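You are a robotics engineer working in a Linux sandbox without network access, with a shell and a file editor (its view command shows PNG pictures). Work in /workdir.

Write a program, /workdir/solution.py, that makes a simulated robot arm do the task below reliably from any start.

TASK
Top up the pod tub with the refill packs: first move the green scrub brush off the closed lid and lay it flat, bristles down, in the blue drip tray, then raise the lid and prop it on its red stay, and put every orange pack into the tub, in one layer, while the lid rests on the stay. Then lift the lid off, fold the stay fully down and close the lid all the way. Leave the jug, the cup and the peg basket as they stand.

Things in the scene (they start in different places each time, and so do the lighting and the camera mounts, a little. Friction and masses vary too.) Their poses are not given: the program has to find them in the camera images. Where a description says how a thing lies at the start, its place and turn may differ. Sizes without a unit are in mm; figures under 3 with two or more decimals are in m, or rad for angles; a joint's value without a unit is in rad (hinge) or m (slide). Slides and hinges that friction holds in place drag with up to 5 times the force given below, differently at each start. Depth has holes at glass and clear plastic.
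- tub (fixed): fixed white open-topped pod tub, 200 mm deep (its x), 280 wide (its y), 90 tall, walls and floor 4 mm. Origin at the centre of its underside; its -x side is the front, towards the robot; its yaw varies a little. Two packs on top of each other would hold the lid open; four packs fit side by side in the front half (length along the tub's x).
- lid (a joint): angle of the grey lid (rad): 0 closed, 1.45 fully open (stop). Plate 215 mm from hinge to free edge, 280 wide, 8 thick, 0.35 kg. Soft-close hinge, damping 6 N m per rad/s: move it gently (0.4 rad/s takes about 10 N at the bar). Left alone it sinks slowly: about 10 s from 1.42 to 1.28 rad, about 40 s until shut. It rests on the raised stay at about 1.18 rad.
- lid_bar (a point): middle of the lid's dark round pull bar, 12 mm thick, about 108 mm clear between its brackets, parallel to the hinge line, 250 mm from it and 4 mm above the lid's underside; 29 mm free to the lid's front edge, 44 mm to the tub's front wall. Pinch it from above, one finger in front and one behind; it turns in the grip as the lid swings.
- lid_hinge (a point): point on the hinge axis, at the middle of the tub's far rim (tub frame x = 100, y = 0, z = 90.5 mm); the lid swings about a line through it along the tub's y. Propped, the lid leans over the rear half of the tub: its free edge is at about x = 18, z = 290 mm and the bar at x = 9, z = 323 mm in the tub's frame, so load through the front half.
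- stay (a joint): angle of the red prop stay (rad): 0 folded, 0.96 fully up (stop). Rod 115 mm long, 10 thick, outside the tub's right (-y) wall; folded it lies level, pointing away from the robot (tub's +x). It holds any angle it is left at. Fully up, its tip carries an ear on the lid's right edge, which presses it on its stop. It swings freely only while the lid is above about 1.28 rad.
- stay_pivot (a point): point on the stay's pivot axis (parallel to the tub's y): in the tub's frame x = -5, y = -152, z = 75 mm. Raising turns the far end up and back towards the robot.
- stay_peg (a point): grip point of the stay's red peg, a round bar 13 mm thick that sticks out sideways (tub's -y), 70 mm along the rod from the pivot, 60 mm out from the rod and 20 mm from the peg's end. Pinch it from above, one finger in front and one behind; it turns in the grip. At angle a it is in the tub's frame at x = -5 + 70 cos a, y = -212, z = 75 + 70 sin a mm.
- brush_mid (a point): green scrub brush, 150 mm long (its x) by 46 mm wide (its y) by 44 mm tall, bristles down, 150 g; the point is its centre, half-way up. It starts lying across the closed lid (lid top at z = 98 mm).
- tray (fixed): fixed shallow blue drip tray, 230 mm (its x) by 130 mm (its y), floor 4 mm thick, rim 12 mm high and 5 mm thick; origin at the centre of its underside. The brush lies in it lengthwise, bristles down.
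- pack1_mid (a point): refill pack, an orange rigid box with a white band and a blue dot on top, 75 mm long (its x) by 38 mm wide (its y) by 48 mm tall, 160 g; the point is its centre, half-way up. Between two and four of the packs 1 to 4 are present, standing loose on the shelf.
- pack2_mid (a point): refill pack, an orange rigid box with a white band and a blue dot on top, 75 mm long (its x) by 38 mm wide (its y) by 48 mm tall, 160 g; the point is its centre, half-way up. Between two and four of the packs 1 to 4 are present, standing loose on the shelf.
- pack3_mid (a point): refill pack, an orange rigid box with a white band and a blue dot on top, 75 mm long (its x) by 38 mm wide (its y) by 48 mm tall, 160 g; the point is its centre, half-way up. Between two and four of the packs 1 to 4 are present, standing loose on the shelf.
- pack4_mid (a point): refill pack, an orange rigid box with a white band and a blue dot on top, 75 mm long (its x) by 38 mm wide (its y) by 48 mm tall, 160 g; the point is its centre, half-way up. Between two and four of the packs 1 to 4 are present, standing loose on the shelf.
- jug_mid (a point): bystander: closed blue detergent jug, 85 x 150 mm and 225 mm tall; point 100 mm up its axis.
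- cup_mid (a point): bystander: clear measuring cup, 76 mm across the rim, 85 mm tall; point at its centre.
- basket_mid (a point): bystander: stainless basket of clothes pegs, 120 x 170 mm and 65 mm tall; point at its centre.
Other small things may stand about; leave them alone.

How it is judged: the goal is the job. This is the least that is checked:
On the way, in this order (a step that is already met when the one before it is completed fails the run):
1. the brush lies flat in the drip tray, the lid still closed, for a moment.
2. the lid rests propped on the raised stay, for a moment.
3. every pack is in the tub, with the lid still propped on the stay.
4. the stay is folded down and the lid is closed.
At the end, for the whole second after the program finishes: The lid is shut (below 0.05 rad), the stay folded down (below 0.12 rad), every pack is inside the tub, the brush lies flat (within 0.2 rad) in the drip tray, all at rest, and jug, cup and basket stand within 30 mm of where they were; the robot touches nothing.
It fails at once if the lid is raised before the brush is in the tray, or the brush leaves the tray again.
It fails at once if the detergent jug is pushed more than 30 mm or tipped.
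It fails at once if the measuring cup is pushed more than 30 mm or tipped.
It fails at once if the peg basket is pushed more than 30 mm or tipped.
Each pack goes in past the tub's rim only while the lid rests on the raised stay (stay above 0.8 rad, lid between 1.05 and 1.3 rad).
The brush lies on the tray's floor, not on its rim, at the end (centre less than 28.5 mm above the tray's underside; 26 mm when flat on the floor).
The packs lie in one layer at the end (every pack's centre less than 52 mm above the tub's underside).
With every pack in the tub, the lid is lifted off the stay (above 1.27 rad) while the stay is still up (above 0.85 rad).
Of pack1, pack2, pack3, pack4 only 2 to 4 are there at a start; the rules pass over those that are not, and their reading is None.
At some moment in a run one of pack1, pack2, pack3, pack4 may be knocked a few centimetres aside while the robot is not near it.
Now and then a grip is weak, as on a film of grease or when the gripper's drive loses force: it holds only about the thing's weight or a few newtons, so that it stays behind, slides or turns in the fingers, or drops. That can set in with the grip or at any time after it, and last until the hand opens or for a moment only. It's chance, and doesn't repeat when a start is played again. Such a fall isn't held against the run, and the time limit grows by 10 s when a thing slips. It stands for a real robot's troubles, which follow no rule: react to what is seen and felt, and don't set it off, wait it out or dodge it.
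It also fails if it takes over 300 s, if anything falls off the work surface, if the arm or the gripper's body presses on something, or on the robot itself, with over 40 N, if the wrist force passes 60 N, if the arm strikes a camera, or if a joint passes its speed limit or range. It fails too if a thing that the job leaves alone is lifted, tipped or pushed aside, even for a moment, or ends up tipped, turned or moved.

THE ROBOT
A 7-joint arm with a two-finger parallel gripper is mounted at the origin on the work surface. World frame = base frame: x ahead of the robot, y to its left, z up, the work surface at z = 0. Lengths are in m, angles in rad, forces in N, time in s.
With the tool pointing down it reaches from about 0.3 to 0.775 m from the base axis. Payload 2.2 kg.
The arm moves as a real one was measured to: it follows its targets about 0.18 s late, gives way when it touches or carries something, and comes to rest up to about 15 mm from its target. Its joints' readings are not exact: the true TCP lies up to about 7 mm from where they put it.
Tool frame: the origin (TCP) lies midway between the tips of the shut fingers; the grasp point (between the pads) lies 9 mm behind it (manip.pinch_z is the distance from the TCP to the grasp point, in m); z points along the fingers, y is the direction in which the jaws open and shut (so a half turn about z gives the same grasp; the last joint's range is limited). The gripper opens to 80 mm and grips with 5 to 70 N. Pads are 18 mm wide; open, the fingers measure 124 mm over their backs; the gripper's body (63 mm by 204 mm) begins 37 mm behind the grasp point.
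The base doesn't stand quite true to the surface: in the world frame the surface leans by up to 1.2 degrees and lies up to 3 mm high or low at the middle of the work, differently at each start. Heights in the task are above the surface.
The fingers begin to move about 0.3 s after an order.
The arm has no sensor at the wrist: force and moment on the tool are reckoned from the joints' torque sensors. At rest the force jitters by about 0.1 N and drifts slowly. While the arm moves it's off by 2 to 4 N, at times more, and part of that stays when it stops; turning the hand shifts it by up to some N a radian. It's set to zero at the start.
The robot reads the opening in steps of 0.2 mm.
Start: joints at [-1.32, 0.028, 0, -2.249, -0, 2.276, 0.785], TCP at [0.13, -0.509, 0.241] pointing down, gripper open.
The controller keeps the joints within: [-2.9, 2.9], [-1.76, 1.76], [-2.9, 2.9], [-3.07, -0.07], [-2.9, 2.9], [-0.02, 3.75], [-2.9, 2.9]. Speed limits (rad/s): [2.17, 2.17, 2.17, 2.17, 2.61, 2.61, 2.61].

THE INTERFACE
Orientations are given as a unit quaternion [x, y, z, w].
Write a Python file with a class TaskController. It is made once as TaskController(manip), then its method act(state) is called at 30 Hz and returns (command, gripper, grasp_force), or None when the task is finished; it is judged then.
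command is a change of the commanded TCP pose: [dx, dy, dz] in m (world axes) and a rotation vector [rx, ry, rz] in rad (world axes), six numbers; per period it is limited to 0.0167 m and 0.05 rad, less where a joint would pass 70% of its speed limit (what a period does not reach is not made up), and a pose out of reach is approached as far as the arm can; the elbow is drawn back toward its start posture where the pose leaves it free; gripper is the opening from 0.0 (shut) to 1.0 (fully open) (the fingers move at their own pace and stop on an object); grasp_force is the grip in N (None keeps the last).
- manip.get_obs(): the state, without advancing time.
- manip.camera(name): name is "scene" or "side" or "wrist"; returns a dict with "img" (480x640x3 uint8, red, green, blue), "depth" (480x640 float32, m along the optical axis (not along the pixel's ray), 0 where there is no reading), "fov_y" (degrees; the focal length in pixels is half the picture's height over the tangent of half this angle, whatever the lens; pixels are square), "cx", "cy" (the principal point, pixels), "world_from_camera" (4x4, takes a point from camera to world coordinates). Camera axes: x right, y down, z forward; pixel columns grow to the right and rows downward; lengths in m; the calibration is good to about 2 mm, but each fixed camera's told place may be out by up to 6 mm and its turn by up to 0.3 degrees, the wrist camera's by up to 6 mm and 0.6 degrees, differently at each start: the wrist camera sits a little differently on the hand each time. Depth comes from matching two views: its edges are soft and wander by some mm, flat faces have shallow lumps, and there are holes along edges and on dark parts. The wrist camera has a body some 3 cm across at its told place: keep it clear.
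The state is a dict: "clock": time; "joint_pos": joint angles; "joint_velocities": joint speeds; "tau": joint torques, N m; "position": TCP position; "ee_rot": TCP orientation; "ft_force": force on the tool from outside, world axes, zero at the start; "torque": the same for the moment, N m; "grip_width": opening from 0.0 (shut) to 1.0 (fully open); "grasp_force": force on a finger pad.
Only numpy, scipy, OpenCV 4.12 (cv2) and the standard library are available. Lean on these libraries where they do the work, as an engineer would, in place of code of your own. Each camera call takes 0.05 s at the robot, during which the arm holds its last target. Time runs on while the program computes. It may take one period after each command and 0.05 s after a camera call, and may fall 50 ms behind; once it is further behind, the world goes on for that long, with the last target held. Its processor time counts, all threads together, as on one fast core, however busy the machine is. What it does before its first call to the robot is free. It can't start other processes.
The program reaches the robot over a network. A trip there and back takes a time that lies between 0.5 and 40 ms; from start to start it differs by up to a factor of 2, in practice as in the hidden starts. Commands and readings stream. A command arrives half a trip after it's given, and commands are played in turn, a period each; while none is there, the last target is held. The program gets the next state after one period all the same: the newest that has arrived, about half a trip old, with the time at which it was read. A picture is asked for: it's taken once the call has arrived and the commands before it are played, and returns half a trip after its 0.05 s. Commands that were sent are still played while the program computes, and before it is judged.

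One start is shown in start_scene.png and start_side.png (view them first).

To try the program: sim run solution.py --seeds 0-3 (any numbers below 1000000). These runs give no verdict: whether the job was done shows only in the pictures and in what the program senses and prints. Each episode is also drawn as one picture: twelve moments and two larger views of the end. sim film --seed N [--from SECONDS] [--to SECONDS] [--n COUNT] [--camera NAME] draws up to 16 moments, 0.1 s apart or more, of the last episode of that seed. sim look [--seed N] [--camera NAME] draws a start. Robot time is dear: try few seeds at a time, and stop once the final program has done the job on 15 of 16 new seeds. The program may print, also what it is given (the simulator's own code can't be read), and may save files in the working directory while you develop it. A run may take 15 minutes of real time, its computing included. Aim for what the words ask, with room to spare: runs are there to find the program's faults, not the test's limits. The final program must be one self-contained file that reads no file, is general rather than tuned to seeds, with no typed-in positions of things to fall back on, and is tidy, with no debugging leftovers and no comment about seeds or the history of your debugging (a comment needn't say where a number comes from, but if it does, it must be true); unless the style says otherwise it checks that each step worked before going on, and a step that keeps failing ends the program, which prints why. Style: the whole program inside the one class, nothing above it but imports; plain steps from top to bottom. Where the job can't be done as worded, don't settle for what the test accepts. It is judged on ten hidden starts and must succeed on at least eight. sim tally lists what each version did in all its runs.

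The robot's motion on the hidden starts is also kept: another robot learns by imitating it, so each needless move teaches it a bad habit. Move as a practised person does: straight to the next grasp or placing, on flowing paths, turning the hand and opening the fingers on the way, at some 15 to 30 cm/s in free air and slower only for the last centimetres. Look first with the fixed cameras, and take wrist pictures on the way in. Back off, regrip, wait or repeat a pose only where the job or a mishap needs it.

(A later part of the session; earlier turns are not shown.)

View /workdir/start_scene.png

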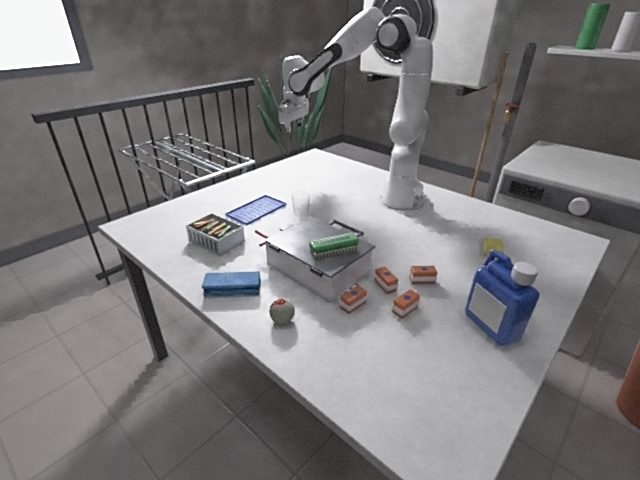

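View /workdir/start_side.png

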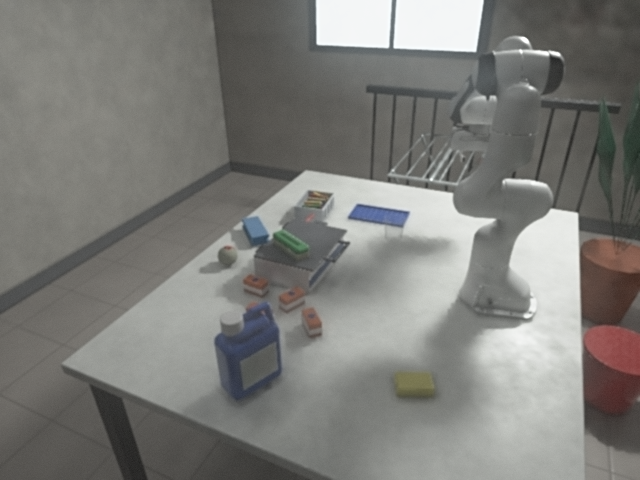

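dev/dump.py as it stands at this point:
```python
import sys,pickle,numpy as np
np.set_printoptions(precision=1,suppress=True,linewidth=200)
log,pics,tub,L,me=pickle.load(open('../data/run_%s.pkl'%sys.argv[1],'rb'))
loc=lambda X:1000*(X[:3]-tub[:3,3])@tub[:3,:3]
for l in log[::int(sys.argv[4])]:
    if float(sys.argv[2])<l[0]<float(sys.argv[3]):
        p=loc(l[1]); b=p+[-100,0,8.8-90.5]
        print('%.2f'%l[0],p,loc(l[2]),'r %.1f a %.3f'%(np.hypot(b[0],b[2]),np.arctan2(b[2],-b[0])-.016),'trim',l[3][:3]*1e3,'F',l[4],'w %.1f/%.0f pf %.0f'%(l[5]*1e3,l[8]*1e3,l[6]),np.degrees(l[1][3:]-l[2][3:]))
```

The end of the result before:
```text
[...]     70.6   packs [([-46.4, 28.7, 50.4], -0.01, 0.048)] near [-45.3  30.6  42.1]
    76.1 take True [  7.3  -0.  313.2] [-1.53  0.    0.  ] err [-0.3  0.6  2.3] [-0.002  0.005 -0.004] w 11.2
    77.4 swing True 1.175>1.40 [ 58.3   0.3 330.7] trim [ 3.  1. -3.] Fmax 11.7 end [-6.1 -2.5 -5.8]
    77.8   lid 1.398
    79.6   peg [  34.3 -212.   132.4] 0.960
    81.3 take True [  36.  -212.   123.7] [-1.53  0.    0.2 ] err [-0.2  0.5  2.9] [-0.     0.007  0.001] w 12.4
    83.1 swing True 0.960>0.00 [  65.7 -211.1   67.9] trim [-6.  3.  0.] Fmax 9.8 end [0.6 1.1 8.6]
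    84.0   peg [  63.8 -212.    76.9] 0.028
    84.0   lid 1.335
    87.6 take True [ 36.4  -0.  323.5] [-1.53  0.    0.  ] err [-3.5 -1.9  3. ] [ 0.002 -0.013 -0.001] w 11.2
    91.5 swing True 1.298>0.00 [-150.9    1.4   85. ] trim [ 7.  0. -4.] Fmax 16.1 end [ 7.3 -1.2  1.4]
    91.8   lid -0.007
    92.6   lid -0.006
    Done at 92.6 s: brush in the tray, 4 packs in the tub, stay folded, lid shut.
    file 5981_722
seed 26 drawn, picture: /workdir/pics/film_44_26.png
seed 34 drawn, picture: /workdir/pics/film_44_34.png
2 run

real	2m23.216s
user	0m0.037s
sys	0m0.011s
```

```bash
cd /workdir/dev; python3 pl.py 5981_722 0 52; python3 dump.py 5981_722 60.2 63 3;python3 dump.py 6091_678 52.8 55 3; python3 dump.py 5981_722 55.5 59 3
```

View /workdir/dev/p.png

View /workdir/pics/film_44_26.png

```text
[ 0.00042352 -0.00431579 -0.00104632]
q range [-1.32 -0.28 -0.19 -2.63 -0.39  1.79 -2.52] [ 0.87  0.89  0.49 -1.46  0.75  2.85  2.49]
60.25 [-52.3 352.8 121.5] [-55.2 355.1  73.4] r 157.5 a 0.240 trim [5.6 9.6 2. ] F [0.3 2.8 0.9] w 59.9/60 pf 0 [-7.1 -2.4 -0.9]
60.43 [-59.5 349.7 100.2] [-48.8 356.6  69.6] r 160.6 a 0.099 trim [ 5.1  9.5 -1.3] F [ 0.6  2.1 -0.8] w 59.9/60 pf 0 [-5.1 -1.9  0. ]
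60.53 [-60.4 349.1  89.7] [-42.4 358.2  65.8] r 160.6 a 0.034 trim [ 4.3  8.7 -5. ] F [ 1.6  1.  -1.2] w 59.9/60 pf 0 [-5.9 -1.8  0.2]
60.63 [-60.6 348.7  80.9] [-41.4 359.3  58.5] r 160.6 a -0.021 trim [ 3.3  7.5 -7.5] F [-0.9  1.4  0.4] w 59.9/60 pf 0 [-5.1 -1.6  0.4]
60.73 [-60.4 348.3  74.8] [-40.7 360.3  51.1] r 160.5 a -0.059 trim [ 1.6  5.7 -8.4] F [-0.8 -1.2 -1.1] w 59.9/60 pf 0 [-3.  -1.2  0.8]
60.83 [-56.9 348.9  72.5] [-40.  361.4  43.6] r 157.2 a -0.075 trim [-0.3  3.7 -7.8] F [-1.2 -0.9 -2.6] w 59.9/60 pf 0 [-1.3 -0.9  0.9]
60.93 [-51.7 350.1  71. ] [-39.2 362.5  36.2] r 152.1 a -0.087 trim [-1.7  1.8 -6.1] F [ 0.5  0.8 -1.9] w 59.9/60 pf 0 [-0.3 -0.4  0.9]
61.03 [-47.1 352.3  67. ] [-38.7 363.2  31.2] r 147.9 a -0.115 trim [-2.4  0.3 -4. ] F [-0.1  1.  -0.4] w 59.9/60 pf 0 [0.  0.1 0.6]
61.13 [-44.5 354.7  59.3] [-38.7 363.2  31.2] r 146.3 a -0.170 trim [-3.  -0.8 -2.3] F [ 0.8  1.6 -0.4] w 59.9/60 pf 0 [0.  0.3 0.5]
61.23 [-43.1 356.9  49.2] [-38.7 363.2  31.2] r 146.7 a -0.239 trim [-3.5 -1.7 -1.7] F [ 0.6  0.6 -1.3] w 59.9/60 pf 0 [0.1 0.4 0.6]
61.33 [-42.2 358.9  39.9] [-38.7 363.2  31.2] r 148.2 a -0.302 trim [-4.1 -2.4 -1.8] F [ 0.5  0.9 -1.2] w 59.9/0 pf 0 [0.  0.3 0.6]
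61.43 [-41.2 360.5  34.5] [-38.7 363.2  31.2] r 148.9 a -0.338 trim [-4.6 -2.8 -2. ] F [0.4 1.7 0.5] w 59.9/0 pf 0 [-0.2  0.2  0.6]
61.53 [-39.8 362.   33.8] [-38.7 363.2  31.2] r 147.7 a -0.346 trim [-4.7 -2.9 -1.6] F [1.6 2.9 0.9] w 59.9/0 pf 0 [-0.4  0.2  0.5]
61.63 [-38.2 363.2  35.3] [-38.7 363.2  31.2] r 145.8 a -0.340 trim [-4.4 -2.7 -0.5] F [-1.1  2.5 -2.1] w 59.9/0 pf 0 [-0.7  0.3  0.2]
61.73 [-37.4 364.   36.2] [-38.7 363.2  31.2] r 144.7 a -0.336 trim [-4.1 -2.5  0.5] F [-1.2  1.3 -2. ] w 56.0/0 pf 0 [-0.7  0.3  0.1]
61.83 [-37.3 363.9  36.1] [-38.7 363.2  31.2] r 144.7 a -0.337 trim [-4.1 -2.5  0.5] F [-1.9  1.6 -1.7] w 46.8/0 pf 0 [-0.6  0.3  0. ]
61.93 [-37.3 363.8  35.7] [-38.7 363.2  31.2] r 144.8 a -0.339 trim [-4.1 -2.5  0.5] F [-3.3  1.9 -1. ] w 38.1/0 pf 44 [-0.5  0.2  0. ]
62.03 [-37.2 363.9  35.7] [-40.3 360.9  47.3] r 144.7 a -0.339 trim [-3.6 -2.3  1.8] F [-2.9  1.8  0.6] w 38.1/0 pf 44 [-0.5  0.2 -0. ]
62.13 [-36.8 363.9  35.8] [-41.9 358.6  63.4] r 144.3 a -0.340 trim [-3.1 -2.1  3.1] F [-1.5  1.3 -1.3] w 37.6/0 pf 12 [-0.5  0.2 -0. ]
62.23 [-37.  364.   35.7] [-43.5 356.3  79.6] r 144.5 a -0.340 trim [-2.7 -1.8  3.9] F [-1.8  1.6 -0.7] w 37.6/0 pf 9 [-0.3  0.2 -0. ]
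62.33 [-37.3 363.7  37.3] [-48.  347.5  93.5] r 144.3 a -0.329 trim [-2.2 -1.5  3.8] F [-1.2  1.8 -3.5] w 37.6/0 pf 9 [ 0. -0.  0.]
62.43 [-36.4 363.6  45.8] [-57.7 325.4 102.9] r 141.1 a -0.274 trim [-1.3 -0.7  3.1] F [ 0.3  1.6 -4.7] w 37.6/0 pf 9 [ 0.5 -0.1 -0. ]
62.53 [-34.9 363.6  61.8] [-60.7 317.9 106. ] r 136.4 a -0.162 trim [-0.1  0.1  3.2] F [-0.6  1.7 -3.1] w 22.1/43 pf 0 [ 0.9  0.1 -0.1]
62.78 [-46.2 349.3 102.5] [-60.7 317.9 106. ] r 147.7 a 0.125 trim [-0.1  0.1  3.2] F [0.5 2.4 0.1] w 0.5/43 pf 0 [ 1.2  0.8 -0.4]
62.88 [-51.5 341.2 108.4] [-60.7 317.9 106. ] r 153.8 a 0.159 trim [-0.1  0.1  3.2] F [ 2.5  2.9 -1.3] w 3.2/43 pf 0 [ 1.2  0.8 -0.2]
62.98 [-55.7 333.2 108.1] [-60.7 317.9 106. ] r 157.9 a 0.152 trim [-0.1  0.1  3.2] F [ 0.3  2.4 -1.3] w 12.1/43 pf 0 [ 1.2  0.5 -0. ]
52.83 [ 34.1 227.7  76.2] [ 28.6 213.8  52.5] r 66.1 a -0.099 trim [-12.4  -3.6 -12.2] F [ 2.   2.  -2.1] w 59.9/60 pf 0 [-0.4  2.7 -2.1]
52.92 [ 33.9 223.7  71.3] [ 28.3 211.8  45.4] r 66.9 a -0.171 trim [-11.9  -3.4 -13.2] F [ 0.9  2.  -1.7] w 59.9/60 pf 0 [-0.6  2.5 -1.7]
53.02 [ 33.4 219.4  69.4] [ 28.1 209.7  38.4] r 67.8 a -0.199 trim [-11.1  -3.5 -12.4] F [1.5 2.3 0.1] w 59.9/60 pf 0 [-0.9  2.3 -1.2]
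53.12 [ 32.5 215.6  67.4] [ 27.8 207.6  31.3] r 69.0 a -0.225 trim [-10.3  -3.8 -10.2] F [ 2.6  1.5 -0.1] w 59.9/60 pf 0 [-1.1  2.  -0.7]
53.23 [ 31.5 212.9  62.8] [ 27.8 207.6  31.3] r 71.1 a -0.285 trim [-9.7 -4.3 -7.7] F [2.1 1.4 0.4] w 59.9/60 pf 0 [-1.2  1.7 -0.3]
53.33 [ 29.5 210.6  55.1] [ 27.8 207.6  31.3] r 75.4 a -0.377 trim [-9.5 -4.7 -5.8] F [3.4 0.3 0.3] w 59.9/60 pf 0 [-1.2  1.3  0.2]
53.42 [ 27.2 208.5  46.2] [ 27.8 207.6  31.3] r 81.0 a -0.470 trim [-10.   -5.2  -4.6] F [ 1.3 -0.1 -1.4] w 59.9/60 pf 0 [-1.   0.8  0.7]
53.52 [ 25.8 206.8  39.1] [ 27.8 207.6  31.3] r 85.6 a -0.538 trim [-10.7  -5.7  -4.1] F [ 0.5  0.3 -1.3] w 59.9/0 pf 0 [-0.9  0.4  1.1]
53.62 [ 25.9 206.1  35.9] [ 27.8 207.6  31.3] r 87.2 a -0.570 trim [-11.2  -6.2  -3.5] F [ 2.1  0.8 -0.5] w 59.9/0 pf 0 [-0.7  0.1  1.1]
53.73 [ 26.9 206.4  35.8] [ 27.8 207.6  31.3] r 86.4 a -0.577 trim [-11.4  -6.5  -2.6] F [-0.1 -0.3  0.2] w 59.9/0 pf 0 [-0.5  0.1  0.9]
53.83 [ 28.1 207.1  36.4] [ 27.8 207.6  31.3] r 85.0 a -0.579 trim [-11.1  -6.6  -1.3] F [ 1.  -0.4  1.6] w 59.2/0 pf 0 [-0.4  0.   0.6]
53.92 [ 28.9 207.7  36.4] [ 27.8 207.6  31.3] r 84.3 a -0.583 trim [-11.   -6.5  -0.8] F [ 1.7 -0.8  0.7] w 51.6/0 pf 0 [-0.3  0.   0.4]
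54.02 [ 29.1 207.8  36.3] [ 27.8 207.6  31.3] r 84.2 a -0.586 trim [-11.   -6.5  -0.8] F [ 0.2 -1.3  2. ] w 41.9/0 pf 1 [-0.2  0.   0.3]
54.12 [ 29.3 207.9  36.2] [ 28.2 210.7  41.8] r 84.1 a -0.588 trim [-10.7  -6.5  -0.1] F [ 0.4 -1.1  1.9] w 39.5/0 pf 43 [-0.2 -0.   0.2]
54.23 [ 29.8 208.3  36.6] [ 28.8 215.3  57.5] r 83.4 a -0.587 trim [-10.1  -6.3   1.7] F [1.5 1.  3.6] w 39.0/0 pf 26 [-0.1  0.   0.1]
54.33 [ 30.8 209.6  37.4] [ 29.4 219.9  73.1] r 82.2 a -0.585 trim [-9.2 -5.6  3.2] F [ 1.7  0.1 -0.6] w 37.6/0 pf 15 [-0.1  0.1 -0.1]
54.42 [ 30.9 209.8  37.9] [ 29.9 224.5  88.8] r 81.9 a -0.581 trim [-8.6 -5.3  3.9] F [ 1.7 -0.1 -2.4] w 37.6/0 pf 15 [-0.1  0.1 -0.1]
54.52 [ 31.1 211.5  42.7] [ 22.1 224.2  92.5] r 79.1 a -0.531 trim [-7.9 -5.3  3.4] F [-0.3  0.7 -4.1] w 37.6/0 pf 15 [-1.4 -0.   0.7]
54.62 [ 32.2 215.3  55.3] [  6.6 223.2  99.9] r 72.8 a -0.388 trim [-7.  -5.2  3.1] F [ 0.2 -1.2 -1.4] w 33.0/47 pf 0 [-3.9 -0.2  2.2]
54.73 [ 33.8 220.5  72.7] [  6.6 223.2  99.9] r 66.8 a -0.152 trim [-7.  -5.2  3.1] F [ 1.5 -0.1 -1.2] w 13.1/47 pf 0 [-3.8 -0.2  1.7]
55.59 [-71.7 410.6  54.1] [-72.9 417.8  41.4] r 173.9 a -0.175 trim [-1.7 -0.6  3. ] F [ 0.1  1.3 -2.6] w 80.0/80 pf 0 [ 0.7 -0.2 -0.3]
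55.69 [-71.7 410.6  53.4] [-73.  421.7  35.2] r 174.0 a -0.179 trim [-1.5 -0.5  2.9] F [-1.4  1.7 -1.5] w 80.0/80 pf 0 [ 0.7 -0.2 -0.4]
55.79 [-71.5 410.3  50.7] [-73.  424.2  31. ] r 174.3 a -0.195 trim [-1.1 -0.8  2.6] F [-0.9  1.  -0.6] w 80.0/80 pf 0 [ 0.6 -0.1 -0.5]
55.89 [-72.  410.5  45.3] [-73.  424.2  31. ] r 175.8 a -0.225 trim [-0.9 -1.8  1.8] F [-0.2  2.8  0.9] w 80.0/80 pf 0 [ 0.2 -0.  -0.5]
55.99 [-72.8 412.1  38.8] [-73.  424.2  31. ] r 178.0 a -0.259 trim [-0.9 -3.3  0.8] F [-0.6  2.1  0.1] w 80.0/80 pf 0 [-0.4  0.  -0.1]
56.09 [-73.7 415.2  33.5] [-73.  424.2  31. ] r 180.2 a -0.287 trim [-1.1 -4.7 -0.2] F [ 0.1  2.  -2. ] w 80.0/80 pf 0 [-0.8  0.   0.3]
56.19 [-74.5 419.   31.4] [-73.  424.2  31. ] r 181.6 a -0.297 trim [-1.5 -5.4 -0.7] F [-1.   2.4 -0.4] w 80.0/80 pf 0 [-0.9  0.   0.5]
56.29 [-74.6 422.3  32.3] [-73.  424.2  31. ] r 181.4 a -0.292 trim [-2.  -5.5 -0.3] F [-2.4 -0.1 -0.4] w 80.0/0 pf 0 [-0.7 -0.1  0.4]
56.39 [-73.9 424.4  34.1] [-73.  424.2  31. ] r 180.3 a -0.283 trim [-2.2 -5.1  0.7] F [-0.5  0.9 -0.7] w 80.0/0 pf 0 [-0.5 -0.1  0.2]
56.49 [-73.2 424.9  34.9] [-73.  424.2  31. ] r 179.4 a -0.280 trim [-2.1 -4.8  1.8] F [-0.6  0.6 -1.6] w 80.0/0 pf 0 [-0.4 -0.1  0.1]
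56.59 [-73.1 425.   34.8] [-73.  424.2  31. ] r 179.3 a -0.280 trim [-2.1 -4.6  2.7] F [-1.3  1.8 -2. ] w 78.3/0 pf 0 [-0.2 -0.1 -0. ]
56.69 [-73.1 425.1  34.5] [-72.9 421.   36.3] r 179.5 a -0.282 trim [-2.1 -4.6  2.7] F [-1.7  1.6 -1.7] w 74.2/0 pf 45 [-0.2  0.  -0. ]
56.79 [-73.1 425.2  34.5] [-72.9 411.2  52.3] r 179.5 a -0.282 trim [-2.2 -4.3  3.9] F [-0.9  1.4 -1.6] w 74.2/0 pf 45 [-0.1  0.1 -0.1]
56.89 [-73.2 425.2  34.5] [-57.5 391.3  53.8] r 179.5 a -0.282 trim [-2.3 -4.   4.8] F [-0.3  1.8 -1.5] w 74.2/0 pf 45 [-0.1  0.1 -0.1]
56.99 [-73.3 425.5  34.9] [-45.  375.3  55. ] r 179.5 a -0.280 trim [-2.4 -3.5  5.2] F [-0.6  2.5 -4.3] w 74.2/0 pf 45 [ 0.2  0.1 -0.2]
57.09 [-73.1 425.1  36.7] [-35.3 362.7  56. ] r 178.8 a -0.270 trim [-2.7 -1.6  4.5] F [-0.3  2.7 -3.5] w 74.2/0 pf 45 [ 0.4 -0.1  0.1]
57.19 [-69.1 419.   39.8] [-35.3 362.7  48.5] r 174.2 a -0.259 trim [-3.2  1.4  2.5] F [-1.1  5.  -1.7] w 74.2/0 pf 45 [ 0.1 -0.2  0.7]
57.29 [-58.9 404.3  42.7] [-35.3 362.7  41. ] r 163.6 a -0.257 trim [-3.3  3.9  0.1] F [ 0.1  3.1 -0.9] w 74.2/0 pf 45 [-0.3 -0.2  1.1]
57.39 [-44.3 384.7  45.2] [-35.3 362.7  33.5] r 148.8 a -0.264 trim [-1.9  4.5 -1.9] F [-0.4  3.8 -3.5] w 74.2/0 pf 45 [-0.6 -0.2  0.6]
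57.49 [-31.3 366.6  45.4] [-35.3 362.7  31. ] r 136.2 a -0.285 trim [ 1.2  2.7 -3.4] F [-2.1 -0.3 -3.9] w 74.2/0 pf 45 [-0.9 -0.2 -0.1]
57.59 [-25.2 356.1  43.7] [-35.3 362.7  31. ] r 130.9 a -0.311 trim [ 4.8 -0.3 -4.3] F [-0.1  1.7 -2.1] w 74.2/0 pf 45 [-1.  -0.1 -0.4]
57.69 [-26.6 354.7  40. ] [-35.3 362.7  31. ] r 133.3 a -0.334 trim [ 7.1 -2.7 -4.6] F [-1.3  0.1 -0.6] w 74.2/0 pf 45 [-0.8 -0.1 -0.3]
57.79 [-31.6 358.8  36.6] [-35.3 362.7  31. ] r 139.1 a -0.346 trim [ 7.5 -3.3 -4.3] F [-0.1 -0.1 -2. ] w 74.2/0 pf 45 [-0.4 -0.1  0.1]
57.89 [-35.9 363.7  35.3] [-35.3 362.7  31. ] r 143.6 a -0.345 trim [ 7.  -2.8 -3.9] F [-1.   1.3 -2.7] w 74.2/80 pf 45 [ 0.  -0.2  0.1]
58.15 [-37.9 367.7  35.9] [-35.3 362.7  31. ] r 145.3 a -0.336 trim [ 7.  -2.8 -3.9] F [-1.7  3.4 -2.6] w 74.2/80 pf 45 [ 0.5 -0.2 -0.1]
58.25 [-37.8 367.7  36. ] [-35.2 357.   40.3] r 145.2 a -0.336 trim [ 6.5 -2.  -3. ] F [-2.1  4.2 -0.7] w 77.6/80 pf 0 [ 0.6 -0.2 -0.2]
58.35 [-37.5 367.7  36.1] [-35.2 348.5  54.2] r 144.9 a -0.336 trim [ 5.6 -0.3 -1.2] F [-2.2  3.9 -1.3] w 79.8/80 pf 0 [ 0.6 -0.2 -0.3]
58.45 [-37.6 367.7  36.1] [-35.1 339.9  68.2] r 144.9 a -0.336 trim [ 5.1  0.8 -0.1] F [-2.4  3.8 -1.3] w 80.0/80 pf 0 [ 0.6 -0.2 -0.3]
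58.55 [-38.  367.   36.9] [-35.  331.4  82.1] r 145.1 a -0.330 trim [4.4 2.3 0.4] F [-2.2  3.3 -2.4] w 80.0/80 pf 0 [ 0.6 -0.2 -0.3]
58.65 [-38.4 364.   43. ] [-37.  332.5  85.9] r 143.7 a -0.289 trim [3.5 4.2 0.6] F [-1.9  3.  -1. ] w 80.0/60 pf 0 [-5.9 -2.9  0.4]
58.75 [-37.1 357.3  55.5] [-39.  333.7  89.7] r 139.6 a -0.205 trim [3.  6.1 1.4] F [-2.9  3.2 -2.9] w 80.0/60 pf 0 [-12.4  -5.8   1. ]
58.85 [-36.8 349.1  70.7] [-41.  334.9  93.5] r 137.3 a -0.096 trim [2.8 7.7 3.1] F [ 0.5  2.  -1.8] w 80.0/60 pf 0 [-18.2  -8.4   2.1]
58.95 [-40.7 343.4  84.5] [-42.9 336.   97.2] r 140.8 a 0.004 trim [1.4 9.2 5.6] F [ 0.1  1.5 -1.8] w 78.3/60 pf 0 [-21.5 -10.3   3.5]
```

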